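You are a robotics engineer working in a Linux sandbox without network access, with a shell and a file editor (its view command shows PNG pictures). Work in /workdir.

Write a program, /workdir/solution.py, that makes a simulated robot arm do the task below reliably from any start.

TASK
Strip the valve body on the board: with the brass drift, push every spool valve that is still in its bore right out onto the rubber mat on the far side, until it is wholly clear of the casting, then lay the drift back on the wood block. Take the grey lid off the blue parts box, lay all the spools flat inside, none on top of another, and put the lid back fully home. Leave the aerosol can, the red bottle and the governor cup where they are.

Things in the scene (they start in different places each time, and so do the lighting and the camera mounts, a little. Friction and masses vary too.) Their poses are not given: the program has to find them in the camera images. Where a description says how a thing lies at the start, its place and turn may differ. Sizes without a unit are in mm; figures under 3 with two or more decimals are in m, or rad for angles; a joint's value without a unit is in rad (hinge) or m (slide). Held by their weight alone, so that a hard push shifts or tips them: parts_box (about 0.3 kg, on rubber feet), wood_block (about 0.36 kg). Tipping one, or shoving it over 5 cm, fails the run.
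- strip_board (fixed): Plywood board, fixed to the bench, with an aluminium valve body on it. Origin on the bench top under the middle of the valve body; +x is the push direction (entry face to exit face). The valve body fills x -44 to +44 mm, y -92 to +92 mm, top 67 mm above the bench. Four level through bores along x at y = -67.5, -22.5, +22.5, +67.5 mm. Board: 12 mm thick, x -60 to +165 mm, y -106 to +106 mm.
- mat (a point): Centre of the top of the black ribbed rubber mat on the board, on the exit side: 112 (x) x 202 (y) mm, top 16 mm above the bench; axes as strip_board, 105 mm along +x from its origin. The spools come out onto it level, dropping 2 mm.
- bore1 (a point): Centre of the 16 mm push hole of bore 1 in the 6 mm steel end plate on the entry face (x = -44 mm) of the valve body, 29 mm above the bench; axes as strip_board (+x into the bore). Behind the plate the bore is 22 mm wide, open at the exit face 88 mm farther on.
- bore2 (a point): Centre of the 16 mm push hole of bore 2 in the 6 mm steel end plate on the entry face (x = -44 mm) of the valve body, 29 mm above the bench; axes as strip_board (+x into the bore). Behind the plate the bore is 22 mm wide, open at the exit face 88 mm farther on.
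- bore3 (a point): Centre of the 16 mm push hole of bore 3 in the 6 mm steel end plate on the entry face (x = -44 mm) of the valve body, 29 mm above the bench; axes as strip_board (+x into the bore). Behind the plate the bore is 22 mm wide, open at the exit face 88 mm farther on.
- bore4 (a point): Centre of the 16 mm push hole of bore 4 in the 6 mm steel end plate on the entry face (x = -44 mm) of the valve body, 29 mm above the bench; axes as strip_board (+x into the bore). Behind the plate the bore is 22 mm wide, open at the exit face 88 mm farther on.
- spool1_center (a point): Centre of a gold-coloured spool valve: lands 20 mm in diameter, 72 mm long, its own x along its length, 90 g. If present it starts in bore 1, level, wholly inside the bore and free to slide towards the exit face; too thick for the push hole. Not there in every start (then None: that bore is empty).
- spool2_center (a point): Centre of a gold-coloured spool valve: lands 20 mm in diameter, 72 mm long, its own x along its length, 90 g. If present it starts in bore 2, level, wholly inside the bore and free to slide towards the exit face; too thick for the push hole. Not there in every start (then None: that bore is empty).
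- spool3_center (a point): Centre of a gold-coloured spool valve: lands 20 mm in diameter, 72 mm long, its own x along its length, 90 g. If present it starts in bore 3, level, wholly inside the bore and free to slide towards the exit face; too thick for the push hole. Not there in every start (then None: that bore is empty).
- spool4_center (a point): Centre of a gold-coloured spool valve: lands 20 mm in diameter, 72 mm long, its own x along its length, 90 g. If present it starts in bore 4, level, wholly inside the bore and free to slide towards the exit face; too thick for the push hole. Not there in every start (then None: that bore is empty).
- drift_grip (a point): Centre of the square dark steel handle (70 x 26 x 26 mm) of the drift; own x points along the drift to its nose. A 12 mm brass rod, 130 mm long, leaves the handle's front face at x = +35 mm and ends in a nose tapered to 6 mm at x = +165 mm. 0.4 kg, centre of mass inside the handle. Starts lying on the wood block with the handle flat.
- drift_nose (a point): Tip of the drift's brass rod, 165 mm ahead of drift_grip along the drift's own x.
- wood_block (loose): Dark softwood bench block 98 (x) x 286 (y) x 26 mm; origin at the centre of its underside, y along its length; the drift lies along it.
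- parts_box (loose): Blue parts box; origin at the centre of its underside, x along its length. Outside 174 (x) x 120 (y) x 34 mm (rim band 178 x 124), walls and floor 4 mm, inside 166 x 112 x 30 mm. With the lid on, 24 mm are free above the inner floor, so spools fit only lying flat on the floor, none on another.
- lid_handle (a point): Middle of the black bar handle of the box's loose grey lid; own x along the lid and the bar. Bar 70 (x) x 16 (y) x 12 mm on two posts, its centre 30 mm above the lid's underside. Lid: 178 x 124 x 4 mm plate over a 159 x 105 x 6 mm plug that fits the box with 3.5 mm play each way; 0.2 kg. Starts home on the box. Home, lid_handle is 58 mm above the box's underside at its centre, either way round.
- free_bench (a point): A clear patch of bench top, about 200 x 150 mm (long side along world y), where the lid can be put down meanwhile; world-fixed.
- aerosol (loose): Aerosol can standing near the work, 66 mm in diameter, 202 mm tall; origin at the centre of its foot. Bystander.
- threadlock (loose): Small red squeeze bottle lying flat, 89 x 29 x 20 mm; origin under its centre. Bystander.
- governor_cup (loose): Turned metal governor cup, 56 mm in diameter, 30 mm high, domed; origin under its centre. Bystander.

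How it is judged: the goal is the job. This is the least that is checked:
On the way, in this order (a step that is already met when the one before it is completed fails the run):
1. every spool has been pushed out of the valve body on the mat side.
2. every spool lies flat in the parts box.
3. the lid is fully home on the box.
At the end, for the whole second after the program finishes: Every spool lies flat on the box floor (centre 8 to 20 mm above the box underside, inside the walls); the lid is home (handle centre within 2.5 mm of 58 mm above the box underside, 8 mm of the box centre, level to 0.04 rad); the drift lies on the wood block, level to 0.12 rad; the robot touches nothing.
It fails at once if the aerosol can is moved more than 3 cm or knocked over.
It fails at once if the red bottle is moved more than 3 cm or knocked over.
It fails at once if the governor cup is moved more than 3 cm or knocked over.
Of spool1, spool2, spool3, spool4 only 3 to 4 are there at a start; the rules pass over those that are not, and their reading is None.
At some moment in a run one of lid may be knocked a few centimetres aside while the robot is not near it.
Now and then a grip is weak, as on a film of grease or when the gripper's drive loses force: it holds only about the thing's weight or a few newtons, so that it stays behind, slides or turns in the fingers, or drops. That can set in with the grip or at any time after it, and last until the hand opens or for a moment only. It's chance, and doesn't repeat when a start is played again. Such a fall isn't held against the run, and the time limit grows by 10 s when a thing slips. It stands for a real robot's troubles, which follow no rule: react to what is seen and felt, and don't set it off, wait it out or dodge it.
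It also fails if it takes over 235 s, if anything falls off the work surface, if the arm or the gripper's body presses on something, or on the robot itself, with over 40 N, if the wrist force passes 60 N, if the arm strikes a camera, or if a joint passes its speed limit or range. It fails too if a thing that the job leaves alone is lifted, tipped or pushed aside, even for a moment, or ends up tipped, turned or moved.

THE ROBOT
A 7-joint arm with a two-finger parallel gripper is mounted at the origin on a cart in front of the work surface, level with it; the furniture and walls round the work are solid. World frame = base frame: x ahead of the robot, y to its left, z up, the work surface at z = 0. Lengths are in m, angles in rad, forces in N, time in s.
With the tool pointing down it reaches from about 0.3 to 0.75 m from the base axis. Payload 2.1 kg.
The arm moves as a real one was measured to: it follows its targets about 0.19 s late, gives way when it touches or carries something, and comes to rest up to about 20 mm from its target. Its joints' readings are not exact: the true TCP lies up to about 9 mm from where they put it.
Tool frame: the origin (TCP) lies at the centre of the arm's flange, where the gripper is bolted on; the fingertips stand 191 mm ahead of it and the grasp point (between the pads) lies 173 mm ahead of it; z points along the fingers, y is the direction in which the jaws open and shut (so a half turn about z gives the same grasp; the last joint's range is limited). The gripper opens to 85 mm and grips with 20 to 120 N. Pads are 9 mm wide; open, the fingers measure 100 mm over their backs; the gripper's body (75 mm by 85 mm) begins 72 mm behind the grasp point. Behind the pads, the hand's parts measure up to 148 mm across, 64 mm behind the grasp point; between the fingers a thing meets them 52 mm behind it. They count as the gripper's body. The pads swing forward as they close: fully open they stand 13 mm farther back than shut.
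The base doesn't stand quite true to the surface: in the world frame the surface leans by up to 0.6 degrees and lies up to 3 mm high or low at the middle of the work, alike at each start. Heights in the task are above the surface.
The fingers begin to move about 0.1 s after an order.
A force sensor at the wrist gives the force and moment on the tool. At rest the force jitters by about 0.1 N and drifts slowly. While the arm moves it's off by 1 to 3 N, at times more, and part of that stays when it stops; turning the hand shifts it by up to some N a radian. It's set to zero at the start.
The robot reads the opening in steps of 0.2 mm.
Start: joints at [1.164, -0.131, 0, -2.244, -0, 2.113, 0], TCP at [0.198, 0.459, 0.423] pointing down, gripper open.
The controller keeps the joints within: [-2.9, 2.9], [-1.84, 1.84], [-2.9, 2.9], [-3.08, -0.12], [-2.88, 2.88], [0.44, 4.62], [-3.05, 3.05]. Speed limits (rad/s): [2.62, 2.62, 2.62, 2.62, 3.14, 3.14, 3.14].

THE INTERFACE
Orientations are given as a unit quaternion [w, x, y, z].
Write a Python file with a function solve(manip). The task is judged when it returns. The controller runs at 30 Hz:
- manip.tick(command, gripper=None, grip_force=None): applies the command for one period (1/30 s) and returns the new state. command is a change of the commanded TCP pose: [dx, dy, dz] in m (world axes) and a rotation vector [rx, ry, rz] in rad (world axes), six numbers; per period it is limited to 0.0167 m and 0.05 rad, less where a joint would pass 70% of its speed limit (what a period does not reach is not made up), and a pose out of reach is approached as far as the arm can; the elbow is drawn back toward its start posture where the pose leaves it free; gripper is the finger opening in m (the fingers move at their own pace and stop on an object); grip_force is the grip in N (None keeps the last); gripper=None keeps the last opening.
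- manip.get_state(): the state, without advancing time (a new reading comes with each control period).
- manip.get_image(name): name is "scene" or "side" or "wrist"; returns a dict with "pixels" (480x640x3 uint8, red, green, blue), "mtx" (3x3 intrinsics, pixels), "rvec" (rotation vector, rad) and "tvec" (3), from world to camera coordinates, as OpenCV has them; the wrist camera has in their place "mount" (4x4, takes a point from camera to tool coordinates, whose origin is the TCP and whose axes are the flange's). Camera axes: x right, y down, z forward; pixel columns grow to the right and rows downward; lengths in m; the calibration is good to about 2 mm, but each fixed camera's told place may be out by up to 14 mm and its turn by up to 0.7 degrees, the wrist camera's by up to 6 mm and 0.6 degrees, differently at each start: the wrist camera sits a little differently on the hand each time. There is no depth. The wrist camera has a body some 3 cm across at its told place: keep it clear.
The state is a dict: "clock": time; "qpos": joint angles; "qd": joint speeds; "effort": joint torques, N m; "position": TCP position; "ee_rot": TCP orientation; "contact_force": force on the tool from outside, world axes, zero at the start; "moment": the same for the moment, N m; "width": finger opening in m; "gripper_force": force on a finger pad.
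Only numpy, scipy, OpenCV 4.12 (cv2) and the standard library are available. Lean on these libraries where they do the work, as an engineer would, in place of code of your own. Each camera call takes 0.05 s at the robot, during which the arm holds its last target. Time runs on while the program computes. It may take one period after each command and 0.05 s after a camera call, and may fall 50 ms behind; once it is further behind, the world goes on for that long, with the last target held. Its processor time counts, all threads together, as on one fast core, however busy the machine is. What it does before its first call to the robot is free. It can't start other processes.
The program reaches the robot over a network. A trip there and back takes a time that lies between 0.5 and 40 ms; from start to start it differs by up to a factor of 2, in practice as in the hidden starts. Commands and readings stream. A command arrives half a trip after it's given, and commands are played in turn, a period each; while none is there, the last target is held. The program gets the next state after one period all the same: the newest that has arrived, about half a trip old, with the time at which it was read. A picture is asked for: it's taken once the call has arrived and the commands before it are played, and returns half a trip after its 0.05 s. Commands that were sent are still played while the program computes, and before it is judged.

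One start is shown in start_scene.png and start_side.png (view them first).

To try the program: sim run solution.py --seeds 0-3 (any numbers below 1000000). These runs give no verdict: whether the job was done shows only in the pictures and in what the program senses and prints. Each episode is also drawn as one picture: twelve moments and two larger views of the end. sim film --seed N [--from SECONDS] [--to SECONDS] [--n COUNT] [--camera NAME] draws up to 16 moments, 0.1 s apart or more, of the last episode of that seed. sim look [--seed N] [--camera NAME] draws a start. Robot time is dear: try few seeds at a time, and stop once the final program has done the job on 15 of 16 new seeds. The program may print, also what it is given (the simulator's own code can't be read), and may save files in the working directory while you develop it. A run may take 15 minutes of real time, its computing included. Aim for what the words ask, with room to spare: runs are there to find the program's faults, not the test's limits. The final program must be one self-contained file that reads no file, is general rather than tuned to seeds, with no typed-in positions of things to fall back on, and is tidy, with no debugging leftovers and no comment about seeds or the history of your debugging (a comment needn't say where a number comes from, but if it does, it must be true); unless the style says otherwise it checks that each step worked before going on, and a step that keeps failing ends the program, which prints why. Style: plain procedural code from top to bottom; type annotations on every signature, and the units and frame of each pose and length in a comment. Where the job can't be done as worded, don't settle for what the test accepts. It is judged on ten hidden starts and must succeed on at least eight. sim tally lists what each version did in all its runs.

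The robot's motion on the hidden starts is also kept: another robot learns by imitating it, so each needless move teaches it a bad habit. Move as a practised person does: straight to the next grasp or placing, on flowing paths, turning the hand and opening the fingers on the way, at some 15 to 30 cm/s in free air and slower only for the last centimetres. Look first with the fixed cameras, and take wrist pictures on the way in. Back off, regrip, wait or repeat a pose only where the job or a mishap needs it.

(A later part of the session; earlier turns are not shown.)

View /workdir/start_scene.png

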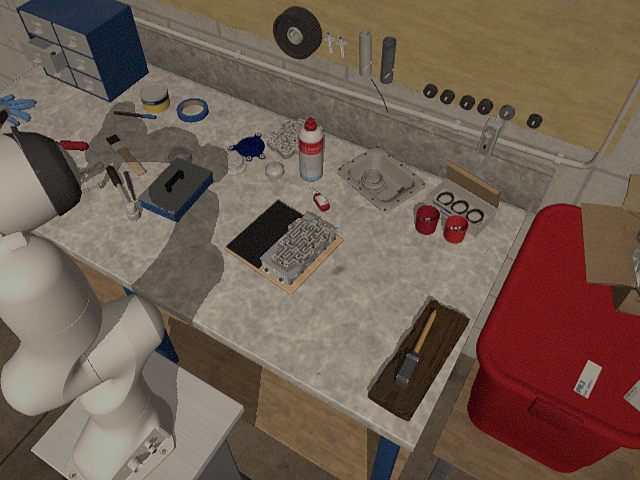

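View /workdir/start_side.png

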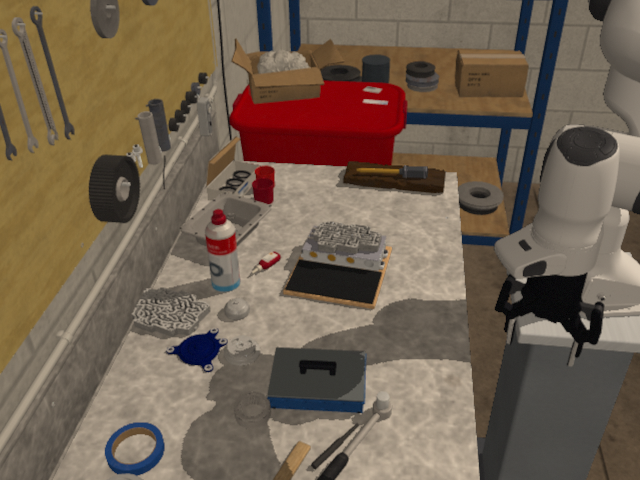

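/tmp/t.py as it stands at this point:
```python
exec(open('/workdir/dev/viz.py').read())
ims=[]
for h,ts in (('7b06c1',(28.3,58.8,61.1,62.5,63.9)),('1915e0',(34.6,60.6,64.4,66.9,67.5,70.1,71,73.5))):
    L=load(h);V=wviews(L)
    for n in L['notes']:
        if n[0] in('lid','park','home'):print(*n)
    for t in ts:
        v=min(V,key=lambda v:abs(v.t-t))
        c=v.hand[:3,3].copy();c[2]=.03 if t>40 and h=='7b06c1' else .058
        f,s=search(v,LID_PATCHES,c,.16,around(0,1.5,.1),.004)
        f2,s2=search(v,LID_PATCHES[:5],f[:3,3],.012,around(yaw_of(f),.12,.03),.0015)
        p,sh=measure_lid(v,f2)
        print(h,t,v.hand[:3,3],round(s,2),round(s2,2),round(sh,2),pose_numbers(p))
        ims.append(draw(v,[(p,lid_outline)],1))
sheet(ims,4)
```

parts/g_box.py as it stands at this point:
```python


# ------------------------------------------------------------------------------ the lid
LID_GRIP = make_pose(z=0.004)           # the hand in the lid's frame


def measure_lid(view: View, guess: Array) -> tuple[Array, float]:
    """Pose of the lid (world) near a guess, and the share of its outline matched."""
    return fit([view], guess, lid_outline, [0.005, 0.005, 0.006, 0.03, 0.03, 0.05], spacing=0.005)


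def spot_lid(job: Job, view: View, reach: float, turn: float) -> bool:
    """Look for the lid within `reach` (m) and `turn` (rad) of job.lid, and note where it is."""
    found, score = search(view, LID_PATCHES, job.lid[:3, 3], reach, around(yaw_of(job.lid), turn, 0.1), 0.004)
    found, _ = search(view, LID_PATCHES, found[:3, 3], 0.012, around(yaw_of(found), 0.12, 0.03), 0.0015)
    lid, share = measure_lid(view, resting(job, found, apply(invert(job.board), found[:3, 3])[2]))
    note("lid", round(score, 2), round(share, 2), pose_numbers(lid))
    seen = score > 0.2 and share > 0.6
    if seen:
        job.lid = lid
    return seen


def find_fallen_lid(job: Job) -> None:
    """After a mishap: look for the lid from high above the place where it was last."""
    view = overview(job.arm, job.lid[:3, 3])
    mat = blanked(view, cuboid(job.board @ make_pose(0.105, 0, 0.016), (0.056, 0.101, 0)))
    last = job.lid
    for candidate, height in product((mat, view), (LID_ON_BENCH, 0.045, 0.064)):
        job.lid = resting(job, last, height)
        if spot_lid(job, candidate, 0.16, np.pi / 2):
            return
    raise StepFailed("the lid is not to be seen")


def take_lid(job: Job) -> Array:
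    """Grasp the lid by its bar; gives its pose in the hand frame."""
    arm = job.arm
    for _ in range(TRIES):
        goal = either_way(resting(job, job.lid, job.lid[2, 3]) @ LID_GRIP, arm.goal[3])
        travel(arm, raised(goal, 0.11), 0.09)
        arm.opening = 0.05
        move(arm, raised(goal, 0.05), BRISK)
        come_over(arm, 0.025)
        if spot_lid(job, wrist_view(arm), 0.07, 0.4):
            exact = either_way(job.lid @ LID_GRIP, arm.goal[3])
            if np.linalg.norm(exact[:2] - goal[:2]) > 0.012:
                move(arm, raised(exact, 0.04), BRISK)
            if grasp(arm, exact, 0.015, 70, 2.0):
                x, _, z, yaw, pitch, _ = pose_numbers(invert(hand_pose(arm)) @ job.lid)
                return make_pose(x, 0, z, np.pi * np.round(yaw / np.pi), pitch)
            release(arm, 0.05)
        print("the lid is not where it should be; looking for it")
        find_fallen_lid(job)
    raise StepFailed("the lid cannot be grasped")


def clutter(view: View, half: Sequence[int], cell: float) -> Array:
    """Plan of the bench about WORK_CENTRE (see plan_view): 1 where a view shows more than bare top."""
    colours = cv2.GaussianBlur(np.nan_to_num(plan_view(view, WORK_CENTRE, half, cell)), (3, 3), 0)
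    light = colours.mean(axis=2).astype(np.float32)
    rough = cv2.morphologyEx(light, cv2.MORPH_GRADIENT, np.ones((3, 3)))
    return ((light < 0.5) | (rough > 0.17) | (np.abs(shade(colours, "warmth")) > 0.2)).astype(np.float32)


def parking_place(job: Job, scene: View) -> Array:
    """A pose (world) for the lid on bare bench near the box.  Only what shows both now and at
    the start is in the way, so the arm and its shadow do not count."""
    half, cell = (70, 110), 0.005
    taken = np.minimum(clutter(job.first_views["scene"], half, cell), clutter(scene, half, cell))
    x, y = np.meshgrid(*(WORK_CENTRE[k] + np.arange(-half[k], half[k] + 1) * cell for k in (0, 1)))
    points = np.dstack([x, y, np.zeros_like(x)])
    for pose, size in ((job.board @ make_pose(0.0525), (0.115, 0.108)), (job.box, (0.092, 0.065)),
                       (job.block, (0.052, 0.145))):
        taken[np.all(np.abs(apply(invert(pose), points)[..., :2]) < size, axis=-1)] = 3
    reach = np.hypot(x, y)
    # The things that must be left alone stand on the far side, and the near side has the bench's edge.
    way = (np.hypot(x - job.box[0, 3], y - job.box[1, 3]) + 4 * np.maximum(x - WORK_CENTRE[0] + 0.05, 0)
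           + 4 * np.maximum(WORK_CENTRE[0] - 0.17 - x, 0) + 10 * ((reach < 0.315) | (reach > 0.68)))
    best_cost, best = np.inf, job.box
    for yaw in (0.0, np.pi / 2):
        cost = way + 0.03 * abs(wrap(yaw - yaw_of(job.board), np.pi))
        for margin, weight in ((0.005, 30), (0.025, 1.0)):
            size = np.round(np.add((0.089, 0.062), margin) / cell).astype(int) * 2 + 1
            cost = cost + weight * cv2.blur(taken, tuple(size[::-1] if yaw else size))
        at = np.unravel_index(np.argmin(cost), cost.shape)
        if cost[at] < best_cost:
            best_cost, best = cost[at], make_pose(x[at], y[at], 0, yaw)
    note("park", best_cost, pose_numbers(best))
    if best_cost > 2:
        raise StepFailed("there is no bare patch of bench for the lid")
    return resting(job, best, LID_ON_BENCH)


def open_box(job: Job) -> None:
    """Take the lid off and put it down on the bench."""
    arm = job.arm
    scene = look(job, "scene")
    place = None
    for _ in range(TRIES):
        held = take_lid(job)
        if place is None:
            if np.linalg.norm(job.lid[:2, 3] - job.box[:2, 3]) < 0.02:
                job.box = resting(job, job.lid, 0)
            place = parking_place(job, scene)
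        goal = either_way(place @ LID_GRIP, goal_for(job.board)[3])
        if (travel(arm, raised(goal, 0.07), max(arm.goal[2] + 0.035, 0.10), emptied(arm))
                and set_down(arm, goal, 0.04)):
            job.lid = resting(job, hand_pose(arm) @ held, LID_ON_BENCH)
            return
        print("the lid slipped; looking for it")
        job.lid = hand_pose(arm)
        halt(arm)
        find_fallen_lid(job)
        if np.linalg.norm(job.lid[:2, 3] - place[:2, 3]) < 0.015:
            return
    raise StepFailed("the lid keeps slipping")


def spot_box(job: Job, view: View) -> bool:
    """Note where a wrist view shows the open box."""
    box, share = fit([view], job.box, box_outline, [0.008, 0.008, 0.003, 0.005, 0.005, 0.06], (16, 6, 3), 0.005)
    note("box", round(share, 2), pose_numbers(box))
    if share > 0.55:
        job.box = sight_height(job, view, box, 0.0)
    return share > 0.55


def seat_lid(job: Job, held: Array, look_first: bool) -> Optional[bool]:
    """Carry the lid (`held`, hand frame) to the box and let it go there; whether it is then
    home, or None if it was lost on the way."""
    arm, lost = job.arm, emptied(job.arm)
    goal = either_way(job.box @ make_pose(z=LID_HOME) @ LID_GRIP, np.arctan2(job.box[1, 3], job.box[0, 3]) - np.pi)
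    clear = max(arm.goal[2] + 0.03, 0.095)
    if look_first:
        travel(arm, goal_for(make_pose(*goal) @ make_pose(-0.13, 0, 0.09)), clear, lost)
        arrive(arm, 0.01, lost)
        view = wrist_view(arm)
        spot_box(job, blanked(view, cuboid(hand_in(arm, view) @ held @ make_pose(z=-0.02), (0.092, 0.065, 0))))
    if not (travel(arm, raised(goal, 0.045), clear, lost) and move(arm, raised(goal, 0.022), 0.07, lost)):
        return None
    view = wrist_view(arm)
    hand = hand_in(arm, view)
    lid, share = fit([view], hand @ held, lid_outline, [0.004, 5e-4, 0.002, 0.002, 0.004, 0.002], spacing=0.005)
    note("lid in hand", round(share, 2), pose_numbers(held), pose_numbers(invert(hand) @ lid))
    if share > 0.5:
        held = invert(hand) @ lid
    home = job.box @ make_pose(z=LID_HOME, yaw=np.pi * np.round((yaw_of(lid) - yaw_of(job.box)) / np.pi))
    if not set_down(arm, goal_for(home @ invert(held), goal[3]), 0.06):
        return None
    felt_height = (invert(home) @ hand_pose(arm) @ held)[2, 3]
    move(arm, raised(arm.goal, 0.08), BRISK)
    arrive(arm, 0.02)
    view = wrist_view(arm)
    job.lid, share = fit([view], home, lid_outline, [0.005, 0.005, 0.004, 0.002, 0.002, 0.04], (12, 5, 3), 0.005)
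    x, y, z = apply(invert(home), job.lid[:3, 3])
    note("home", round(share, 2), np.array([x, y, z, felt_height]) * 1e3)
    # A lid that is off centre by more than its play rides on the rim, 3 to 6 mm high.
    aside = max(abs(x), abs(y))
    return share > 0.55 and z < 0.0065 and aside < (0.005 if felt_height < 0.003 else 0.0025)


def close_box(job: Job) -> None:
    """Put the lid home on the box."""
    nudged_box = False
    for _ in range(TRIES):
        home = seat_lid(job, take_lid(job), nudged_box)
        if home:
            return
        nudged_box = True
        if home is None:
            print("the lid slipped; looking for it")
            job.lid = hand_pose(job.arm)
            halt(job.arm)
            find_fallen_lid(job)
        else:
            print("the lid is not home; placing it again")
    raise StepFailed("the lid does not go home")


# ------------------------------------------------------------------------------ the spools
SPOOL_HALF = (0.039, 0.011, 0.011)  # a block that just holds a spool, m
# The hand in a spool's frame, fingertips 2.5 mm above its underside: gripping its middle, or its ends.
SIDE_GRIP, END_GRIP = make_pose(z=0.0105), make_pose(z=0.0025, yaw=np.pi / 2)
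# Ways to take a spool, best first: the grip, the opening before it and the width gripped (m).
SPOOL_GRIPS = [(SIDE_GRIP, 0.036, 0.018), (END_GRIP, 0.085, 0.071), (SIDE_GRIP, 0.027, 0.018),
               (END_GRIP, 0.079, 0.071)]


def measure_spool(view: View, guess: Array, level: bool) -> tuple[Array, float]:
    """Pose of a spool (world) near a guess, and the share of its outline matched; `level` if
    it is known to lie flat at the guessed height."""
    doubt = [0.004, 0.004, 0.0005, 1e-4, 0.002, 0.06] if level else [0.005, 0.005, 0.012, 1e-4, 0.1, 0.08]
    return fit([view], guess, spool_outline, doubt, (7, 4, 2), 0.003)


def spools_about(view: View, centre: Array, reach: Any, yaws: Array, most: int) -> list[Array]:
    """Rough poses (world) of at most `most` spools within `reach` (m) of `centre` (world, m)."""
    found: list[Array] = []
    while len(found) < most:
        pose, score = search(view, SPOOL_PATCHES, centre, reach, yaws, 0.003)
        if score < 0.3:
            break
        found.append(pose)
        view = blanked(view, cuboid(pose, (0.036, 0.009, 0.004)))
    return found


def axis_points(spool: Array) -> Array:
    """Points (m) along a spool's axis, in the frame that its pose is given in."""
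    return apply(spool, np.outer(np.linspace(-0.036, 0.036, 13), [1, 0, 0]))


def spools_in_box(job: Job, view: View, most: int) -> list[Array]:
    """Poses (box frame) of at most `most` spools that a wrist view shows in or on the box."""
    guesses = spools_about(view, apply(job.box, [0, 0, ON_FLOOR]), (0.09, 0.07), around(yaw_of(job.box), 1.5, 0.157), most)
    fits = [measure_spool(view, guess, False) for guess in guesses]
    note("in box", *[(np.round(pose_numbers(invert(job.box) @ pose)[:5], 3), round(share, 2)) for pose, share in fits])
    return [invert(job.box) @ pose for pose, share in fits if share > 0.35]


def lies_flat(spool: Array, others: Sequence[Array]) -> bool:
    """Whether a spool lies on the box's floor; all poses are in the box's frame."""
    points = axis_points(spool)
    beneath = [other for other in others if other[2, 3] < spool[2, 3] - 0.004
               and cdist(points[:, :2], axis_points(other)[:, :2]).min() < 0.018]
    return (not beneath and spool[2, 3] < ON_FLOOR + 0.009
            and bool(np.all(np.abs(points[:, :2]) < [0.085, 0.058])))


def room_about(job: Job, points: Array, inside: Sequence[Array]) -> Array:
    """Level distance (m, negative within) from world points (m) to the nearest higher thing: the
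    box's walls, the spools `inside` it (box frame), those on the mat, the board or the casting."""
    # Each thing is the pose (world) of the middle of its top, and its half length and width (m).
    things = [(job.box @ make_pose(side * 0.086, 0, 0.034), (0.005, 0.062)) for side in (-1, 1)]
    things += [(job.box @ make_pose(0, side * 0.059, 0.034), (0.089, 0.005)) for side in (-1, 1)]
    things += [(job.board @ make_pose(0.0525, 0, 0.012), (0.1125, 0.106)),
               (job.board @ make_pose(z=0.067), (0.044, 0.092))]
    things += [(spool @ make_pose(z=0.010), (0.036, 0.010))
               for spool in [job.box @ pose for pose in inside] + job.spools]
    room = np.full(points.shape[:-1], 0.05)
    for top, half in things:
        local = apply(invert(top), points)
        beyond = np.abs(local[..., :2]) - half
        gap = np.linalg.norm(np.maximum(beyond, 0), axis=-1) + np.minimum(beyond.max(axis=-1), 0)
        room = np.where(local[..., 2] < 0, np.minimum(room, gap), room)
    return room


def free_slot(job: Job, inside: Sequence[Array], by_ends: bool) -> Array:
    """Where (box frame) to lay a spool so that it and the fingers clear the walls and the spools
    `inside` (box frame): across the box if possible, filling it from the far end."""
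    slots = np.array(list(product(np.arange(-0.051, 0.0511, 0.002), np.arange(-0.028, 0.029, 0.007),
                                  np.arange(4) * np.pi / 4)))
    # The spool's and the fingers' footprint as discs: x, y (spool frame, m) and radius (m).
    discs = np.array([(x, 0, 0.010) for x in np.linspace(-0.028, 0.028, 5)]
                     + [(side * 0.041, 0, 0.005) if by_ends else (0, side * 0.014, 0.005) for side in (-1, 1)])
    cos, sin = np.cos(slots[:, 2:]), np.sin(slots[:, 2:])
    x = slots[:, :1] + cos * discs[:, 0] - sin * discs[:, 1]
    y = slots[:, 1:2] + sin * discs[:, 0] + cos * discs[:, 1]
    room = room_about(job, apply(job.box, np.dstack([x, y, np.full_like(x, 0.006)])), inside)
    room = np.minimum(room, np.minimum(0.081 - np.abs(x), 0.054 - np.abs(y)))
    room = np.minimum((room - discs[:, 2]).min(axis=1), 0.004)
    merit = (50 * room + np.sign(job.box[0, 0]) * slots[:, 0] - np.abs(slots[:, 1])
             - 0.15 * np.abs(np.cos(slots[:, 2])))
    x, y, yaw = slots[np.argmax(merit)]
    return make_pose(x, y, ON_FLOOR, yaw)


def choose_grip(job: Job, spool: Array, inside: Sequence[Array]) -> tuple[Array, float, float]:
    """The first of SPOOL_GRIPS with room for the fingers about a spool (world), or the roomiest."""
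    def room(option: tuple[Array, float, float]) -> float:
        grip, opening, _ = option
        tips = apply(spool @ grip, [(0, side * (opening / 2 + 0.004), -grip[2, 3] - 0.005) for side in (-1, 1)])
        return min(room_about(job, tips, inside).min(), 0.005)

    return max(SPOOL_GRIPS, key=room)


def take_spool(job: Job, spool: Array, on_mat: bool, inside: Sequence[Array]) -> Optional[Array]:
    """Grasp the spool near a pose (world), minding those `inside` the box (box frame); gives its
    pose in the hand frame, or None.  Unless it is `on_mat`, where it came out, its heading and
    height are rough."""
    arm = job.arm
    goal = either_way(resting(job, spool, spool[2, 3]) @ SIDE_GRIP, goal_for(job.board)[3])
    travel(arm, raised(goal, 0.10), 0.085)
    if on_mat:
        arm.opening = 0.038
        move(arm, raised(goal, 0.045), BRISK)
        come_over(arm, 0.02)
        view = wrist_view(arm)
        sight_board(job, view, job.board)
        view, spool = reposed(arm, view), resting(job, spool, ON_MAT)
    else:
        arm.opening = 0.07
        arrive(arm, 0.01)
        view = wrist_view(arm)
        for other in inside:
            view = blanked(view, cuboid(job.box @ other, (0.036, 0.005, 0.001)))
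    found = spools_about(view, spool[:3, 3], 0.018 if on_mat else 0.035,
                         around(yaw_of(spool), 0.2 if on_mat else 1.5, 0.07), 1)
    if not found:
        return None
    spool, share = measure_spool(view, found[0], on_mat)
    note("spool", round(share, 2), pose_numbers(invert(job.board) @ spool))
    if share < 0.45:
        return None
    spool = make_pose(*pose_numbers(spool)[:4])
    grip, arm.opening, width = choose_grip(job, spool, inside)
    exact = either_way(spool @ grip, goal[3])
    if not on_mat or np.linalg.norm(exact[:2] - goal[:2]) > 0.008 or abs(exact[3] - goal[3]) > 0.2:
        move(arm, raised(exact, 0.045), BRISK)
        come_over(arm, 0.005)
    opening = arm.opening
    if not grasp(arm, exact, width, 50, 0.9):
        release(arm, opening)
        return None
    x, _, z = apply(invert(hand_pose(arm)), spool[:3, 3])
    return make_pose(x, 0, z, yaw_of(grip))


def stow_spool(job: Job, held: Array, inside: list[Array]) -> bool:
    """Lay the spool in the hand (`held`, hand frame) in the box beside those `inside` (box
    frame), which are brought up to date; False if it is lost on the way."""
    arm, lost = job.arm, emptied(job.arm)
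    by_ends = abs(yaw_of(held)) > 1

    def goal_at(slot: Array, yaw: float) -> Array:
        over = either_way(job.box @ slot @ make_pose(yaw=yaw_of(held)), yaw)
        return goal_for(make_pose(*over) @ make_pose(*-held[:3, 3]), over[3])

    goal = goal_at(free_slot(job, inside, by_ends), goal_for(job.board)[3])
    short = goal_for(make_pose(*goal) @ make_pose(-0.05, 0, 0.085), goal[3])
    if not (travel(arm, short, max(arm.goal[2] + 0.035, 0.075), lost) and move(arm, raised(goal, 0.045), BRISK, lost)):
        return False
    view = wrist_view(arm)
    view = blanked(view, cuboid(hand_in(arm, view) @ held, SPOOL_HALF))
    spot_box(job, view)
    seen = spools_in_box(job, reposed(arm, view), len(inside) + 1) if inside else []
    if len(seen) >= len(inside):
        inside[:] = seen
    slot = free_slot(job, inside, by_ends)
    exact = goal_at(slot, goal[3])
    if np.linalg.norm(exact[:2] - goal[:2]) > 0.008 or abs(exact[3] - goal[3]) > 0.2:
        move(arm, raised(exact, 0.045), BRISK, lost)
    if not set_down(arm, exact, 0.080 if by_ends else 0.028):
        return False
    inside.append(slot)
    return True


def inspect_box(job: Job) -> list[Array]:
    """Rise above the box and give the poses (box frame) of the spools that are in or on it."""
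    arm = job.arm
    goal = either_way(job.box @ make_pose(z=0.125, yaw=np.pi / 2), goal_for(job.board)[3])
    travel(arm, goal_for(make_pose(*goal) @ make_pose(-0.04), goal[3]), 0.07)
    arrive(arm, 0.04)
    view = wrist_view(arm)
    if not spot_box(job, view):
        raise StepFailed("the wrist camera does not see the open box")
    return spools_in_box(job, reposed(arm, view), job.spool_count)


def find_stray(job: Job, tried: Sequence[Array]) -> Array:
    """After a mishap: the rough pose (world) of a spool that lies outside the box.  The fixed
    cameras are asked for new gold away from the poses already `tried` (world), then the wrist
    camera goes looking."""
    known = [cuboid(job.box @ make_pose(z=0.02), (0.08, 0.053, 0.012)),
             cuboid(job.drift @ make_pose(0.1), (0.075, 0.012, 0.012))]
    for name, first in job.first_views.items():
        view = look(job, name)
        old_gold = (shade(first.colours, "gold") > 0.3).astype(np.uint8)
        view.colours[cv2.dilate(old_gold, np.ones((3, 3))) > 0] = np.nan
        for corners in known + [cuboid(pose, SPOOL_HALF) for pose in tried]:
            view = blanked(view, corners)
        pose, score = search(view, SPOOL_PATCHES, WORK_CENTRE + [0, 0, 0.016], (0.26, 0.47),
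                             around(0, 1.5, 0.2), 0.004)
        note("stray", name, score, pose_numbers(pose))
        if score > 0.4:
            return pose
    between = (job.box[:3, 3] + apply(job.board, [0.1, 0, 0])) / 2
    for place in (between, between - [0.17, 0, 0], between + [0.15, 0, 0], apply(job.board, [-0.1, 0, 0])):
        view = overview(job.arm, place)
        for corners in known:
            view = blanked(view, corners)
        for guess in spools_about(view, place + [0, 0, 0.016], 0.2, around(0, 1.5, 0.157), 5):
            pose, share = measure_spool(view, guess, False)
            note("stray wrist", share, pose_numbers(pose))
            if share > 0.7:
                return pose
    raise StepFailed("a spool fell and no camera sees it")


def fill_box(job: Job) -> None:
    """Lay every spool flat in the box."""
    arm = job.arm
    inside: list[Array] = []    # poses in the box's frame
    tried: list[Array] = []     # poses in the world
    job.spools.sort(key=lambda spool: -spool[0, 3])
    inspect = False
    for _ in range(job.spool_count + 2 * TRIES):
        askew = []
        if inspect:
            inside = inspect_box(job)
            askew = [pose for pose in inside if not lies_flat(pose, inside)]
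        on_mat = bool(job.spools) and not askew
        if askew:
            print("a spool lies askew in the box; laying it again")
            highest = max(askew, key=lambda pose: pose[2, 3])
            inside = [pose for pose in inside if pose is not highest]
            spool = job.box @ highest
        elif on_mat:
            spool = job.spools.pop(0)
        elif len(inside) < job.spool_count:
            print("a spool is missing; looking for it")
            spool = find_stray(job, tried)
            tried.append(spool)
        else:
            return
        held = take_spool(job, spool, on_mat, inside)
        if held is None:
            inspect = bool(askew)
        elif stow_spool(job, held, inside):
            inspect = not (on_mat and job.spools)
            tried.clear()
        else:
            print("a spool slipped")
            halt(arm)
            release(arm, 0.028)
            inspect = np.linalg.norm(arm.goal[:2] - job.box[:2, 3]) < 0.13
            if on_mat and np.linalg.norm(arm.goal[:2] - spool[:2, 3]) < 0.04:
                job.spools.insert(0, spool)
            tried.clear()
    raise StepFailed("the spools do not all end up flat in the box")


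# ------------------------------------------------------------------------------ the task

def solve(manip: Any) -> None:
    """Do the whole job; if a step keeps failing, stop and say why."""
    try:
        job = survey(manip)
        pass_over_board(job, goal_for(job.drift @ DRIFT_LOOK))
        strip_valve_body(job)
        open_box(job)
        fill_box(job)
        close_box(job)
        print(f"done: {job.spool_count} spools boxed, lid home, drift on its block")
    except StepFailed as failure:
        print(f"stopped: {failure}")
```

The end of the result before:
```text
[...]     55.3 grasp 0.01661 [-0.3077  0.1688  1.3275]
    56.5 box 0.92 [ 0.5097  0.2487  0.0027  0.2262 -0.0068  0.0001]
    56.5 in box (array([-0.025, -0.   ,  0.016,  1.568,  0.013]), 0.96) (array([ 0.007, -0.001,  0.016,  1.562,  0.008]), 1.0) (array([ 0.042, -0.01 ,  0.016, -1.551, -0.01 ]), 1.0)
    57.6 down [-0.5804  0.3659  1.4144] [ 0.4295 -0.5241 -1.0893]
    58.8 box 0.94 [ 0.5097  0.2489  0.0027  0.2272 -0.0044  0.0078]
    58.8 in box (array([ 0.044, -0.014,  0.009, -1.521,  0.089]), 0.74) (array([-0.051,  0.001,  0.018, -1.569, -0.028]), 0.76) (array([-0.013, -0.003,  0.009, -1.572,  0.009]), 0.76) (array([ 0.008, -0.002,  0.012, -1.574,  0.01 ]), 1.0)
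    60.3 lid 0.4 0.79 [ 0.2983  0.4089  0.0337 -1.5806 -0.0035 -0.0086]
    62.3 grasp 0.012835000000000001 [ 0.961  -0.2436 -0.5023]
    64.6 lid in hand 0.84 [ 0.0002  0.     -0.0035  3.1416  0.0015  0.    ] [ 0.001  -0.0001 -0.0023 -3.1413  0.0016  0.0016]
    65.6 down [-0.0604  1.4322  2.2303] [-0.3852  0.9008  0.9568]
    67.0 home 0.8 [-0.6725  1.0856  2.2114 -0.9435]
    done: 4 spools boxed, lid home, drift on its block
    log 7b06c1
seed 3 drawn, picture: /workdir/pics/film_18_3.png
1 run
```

```bash
cd /workdir; export OPENBLAS_NUM_THREADS=1; cat > /tmp/t.py <<'E'
exec(open('/workdir/dev/viz.py').read())
ims=[]
for h in ('7b06c1','6fe5d1','f6c592'):
    L=load(h)
    S=[fixed_view(i[1]) for i in L['ims'] if i[0]=='scene'][:2]
    D=[fixed_view(i[1]) for i in L['ims'] if i[0]=='side'][:1]
    for v in S+D:
        c=plan_view(v,WORK_CENTRE,(175,275),.002)
        im=(np.clip(np.nan_to_num(c)[...,::-1]*.85,0,1)*255).astype(np.uint8)
        k=cv2.resize(clutter(v,(70,110),.005),(351,551),interpolation=0)
        im2=im.copy();im2[k>0,2]=255;im2[k>0,1]//=2
        ims.append(np.hstack([im,im2]))
sheet(ims,3)
E
python3 /tmp/t.py
```

View /workdir/pics/m.png

View /workdir/pics/film_18_3.png

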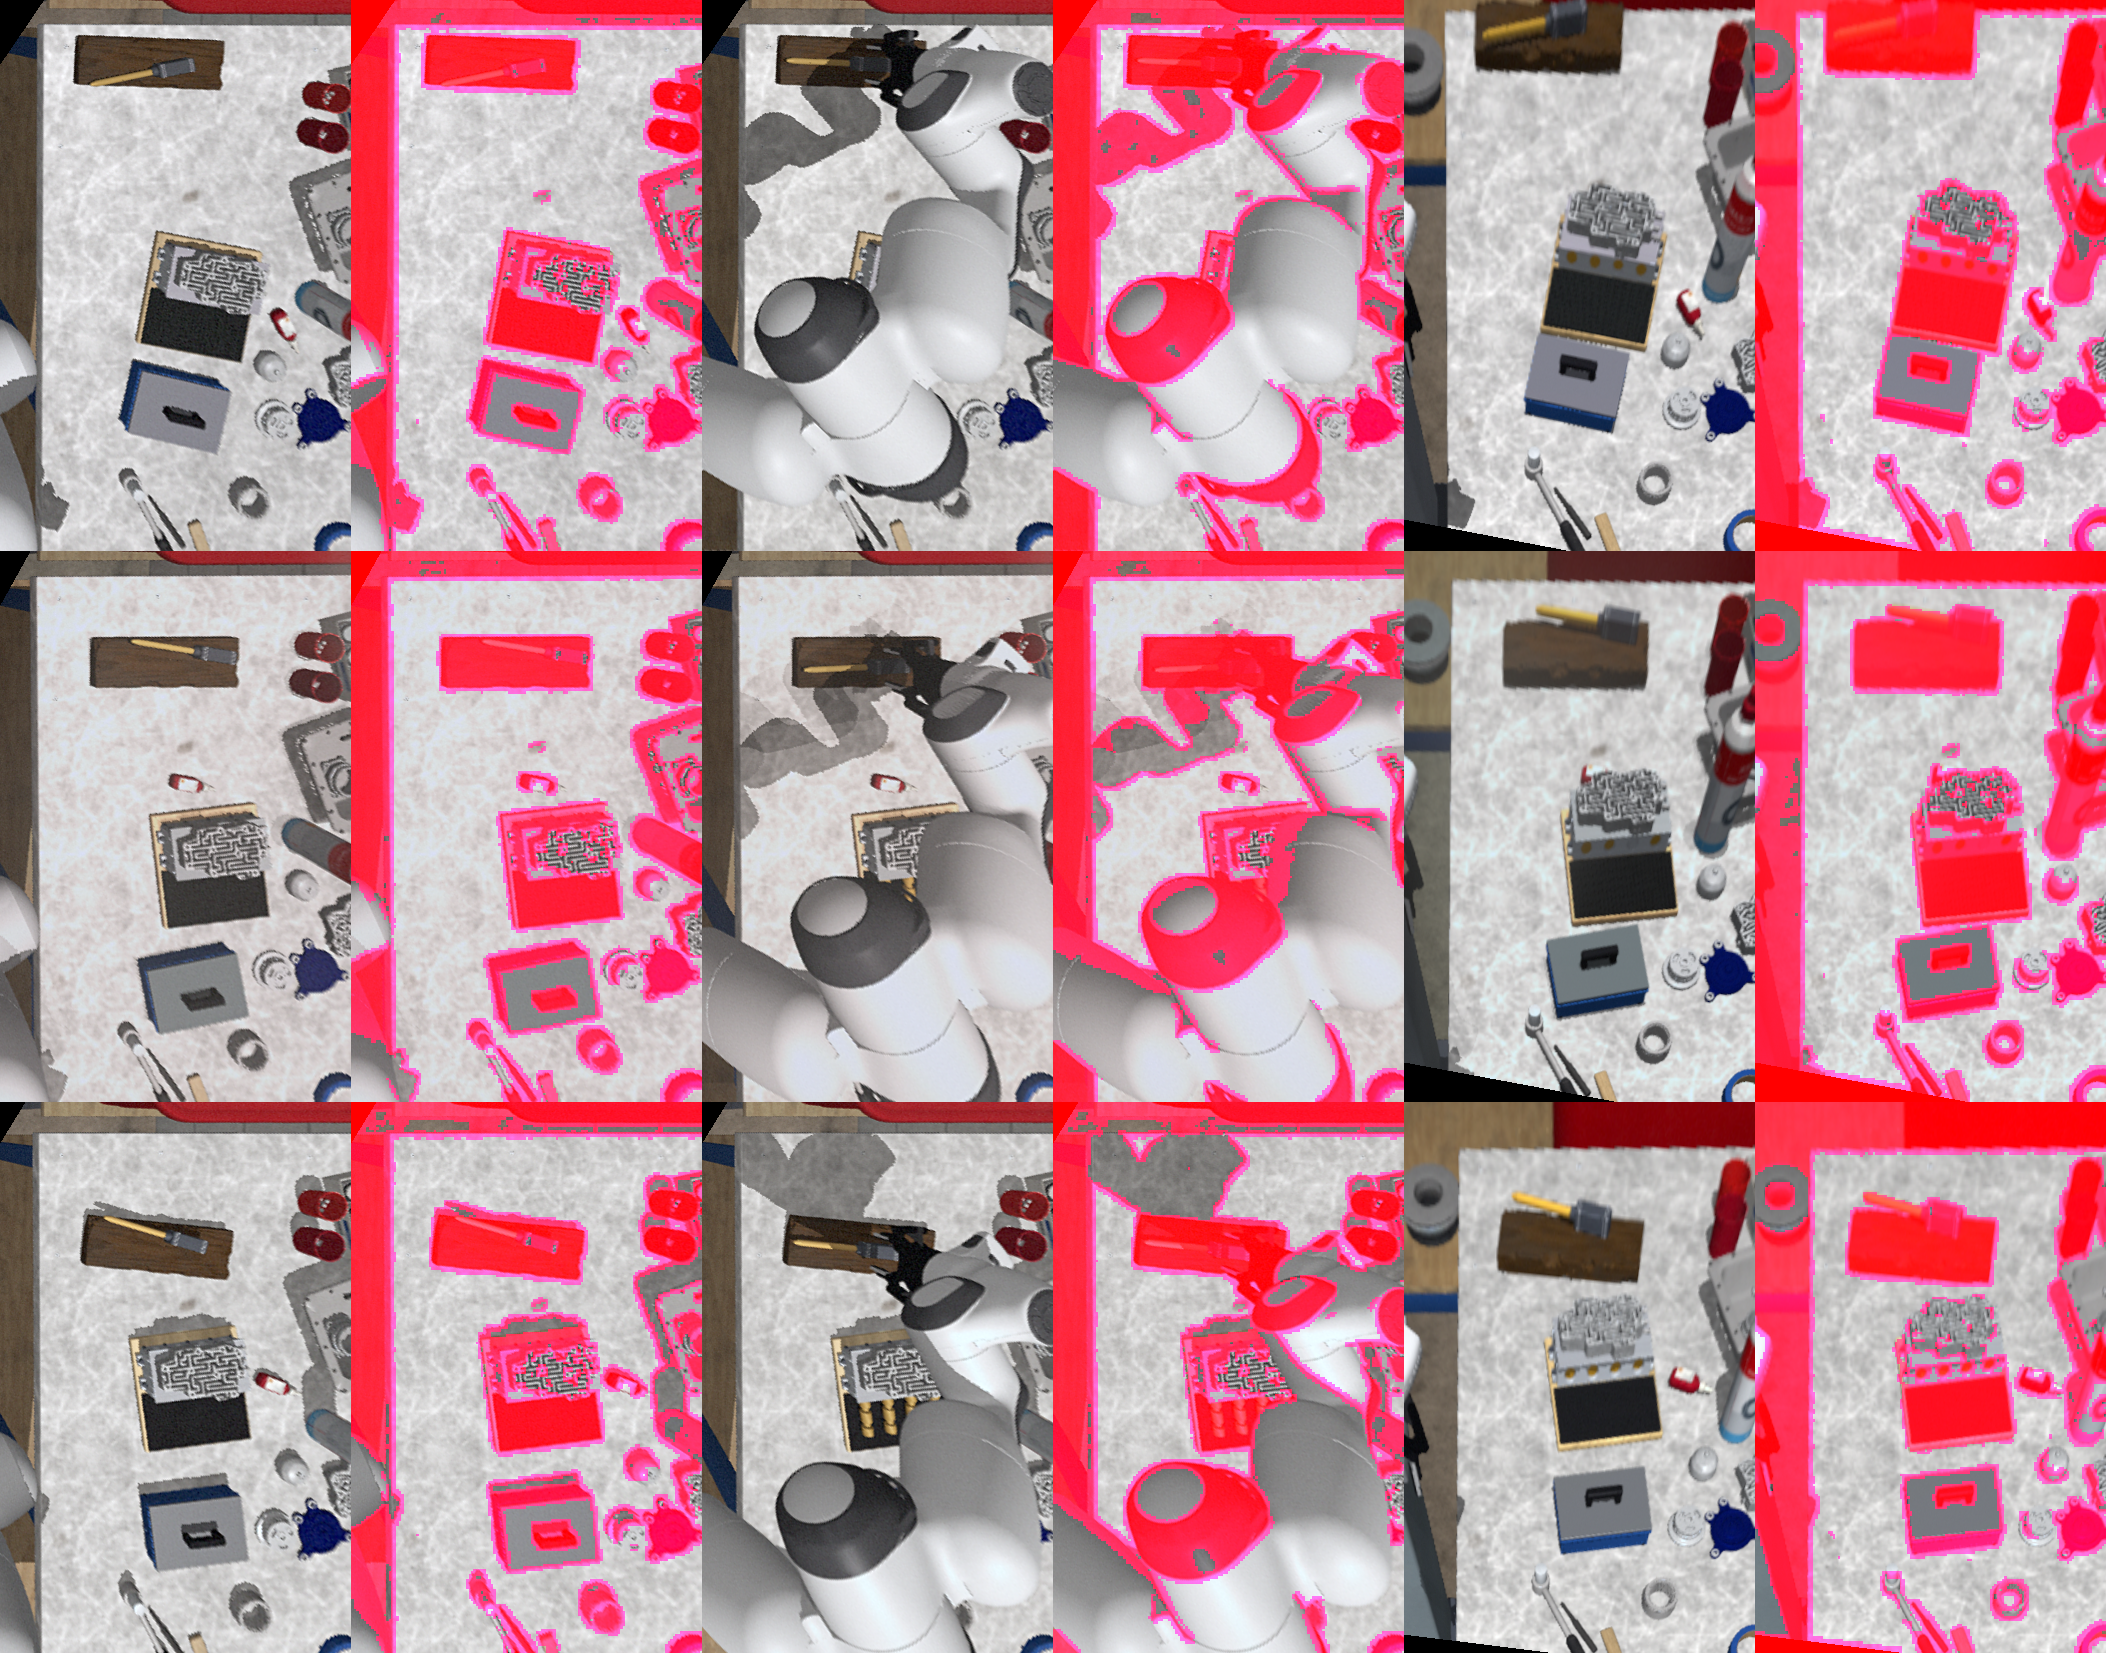

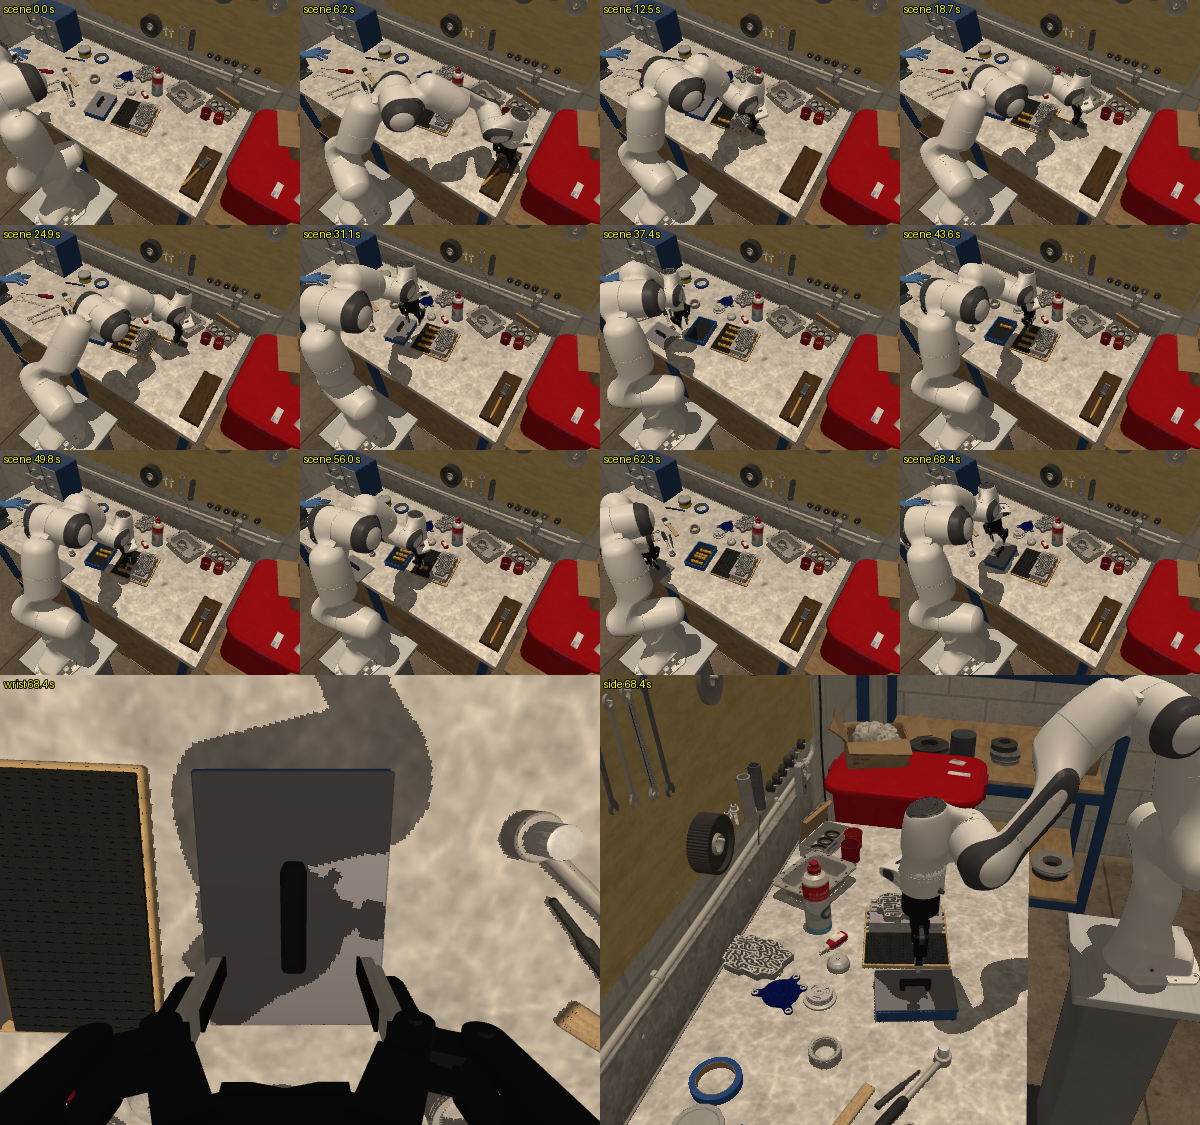

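```bash
cd /workdir; export OPENBLAS_NUM_THREADS=1; python3 - <<'E'
exec(open('dev/ed.py').read())
ed('g_box.py','def parking_place(job: Job, scene: View)','def parking_place(job: Job, side: View)',
'''near the box.  Only what shows both now and at
    the start is in the way, so the arm and its shadow do not count."""''','''near the box.  Only what the side camera shows both
    now and at the start is in the way, so the arm's shadow does not count."""''',
'clutter(job.first_views["scene"], half, cell), clutter(scene, half, cell)','clutter(job.first_views["side"], half, cell), clutter(side, half, cell)',
'scene = look(job, "scene")','side = look(job, "side")','parking_place(job, scene)','parking_place(job, side)','+ 4 * np.maximum(WORK_CENTRE[0] - 0.17','+ 2 * np.maximum(WORK_CENTRE[0] - 0.17')
E
cat > /tmp/t.py <<'E'
exec(open('/workdir/dev/viz.py').read())
ims=[]
L=load('7b06c1');V=wviews(L)
for t,z,lv in ((38.4,.028,True),(54.1,.028,True),(51.2,.017,False),(58.8,.017,False)):
    v=min(V,key=lambda v:abs(v.t-t))
    c=v.hand[:3,3].copy();c[2]=z
    G=spools_about(v,c,(.12,.05),around(1.8,.2,.1),4)
    im=draw(v,[],3)
    for g in G:
        p,s=measure_spool(v,g,lv);print(t,s,pose_numbers(p));dots(im,v,p,spool_outline,3)
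    ims.append(im[300:1200,300:1700])
sheet(ims,2)
E
python3 /tmp/t.py
```

View /workdir/pics/m.png

```text
38.4 0.88 [ 0.6239  0.0888  0.0278  1.7722 -0.0001  0.    ]
38.4 0.4864864864864865 [ 0.5342  0.078   0.028   1.7681 -0.     -0.    ]
38.4 0.6052631578947368 [ 0.4904  0.0644  0.0281  1.7811  0.     -0.    ]
38.4 0.8529411764705882 [ 0.5803  0.0805  0.028   1.7712 -0.      0.    ]
54.1 0.84 [ 0.4913  0.0644  0.0278  1.7711 -0.0001  0.    ]
51.2 1.0 [ 0.5515  0.2472  0.0238  1.824  -0.0237 -0.0003]
51.2 1.0 [ 0.5165  0.2489  0.0187  1.7913 -0.0032  0.    ]
51.2 0.5111111111111111 [ 0.4969  0.1783  0.0151  1.6018 -0.0015 -0.    ]
51.2 0.0 [0.5121 0.1488 0.017  1.8    0.     0.    ]
58.8 1.0 [ 0.4607  0.2358  0.0205  1.7974  0.0092 -0.    ]
58.8 0.7 [ 0.5553  0.2452  0.0101  1.804  -0.0033 -0.    ]
58.8 0.88 [ 0.5181  0.2484  0.0147  1.7938 -0.0107  0.    ]
58.8 1.0 [ 0.497   0.245   0.0158  1.7966 -0.0143  0.    ]
```

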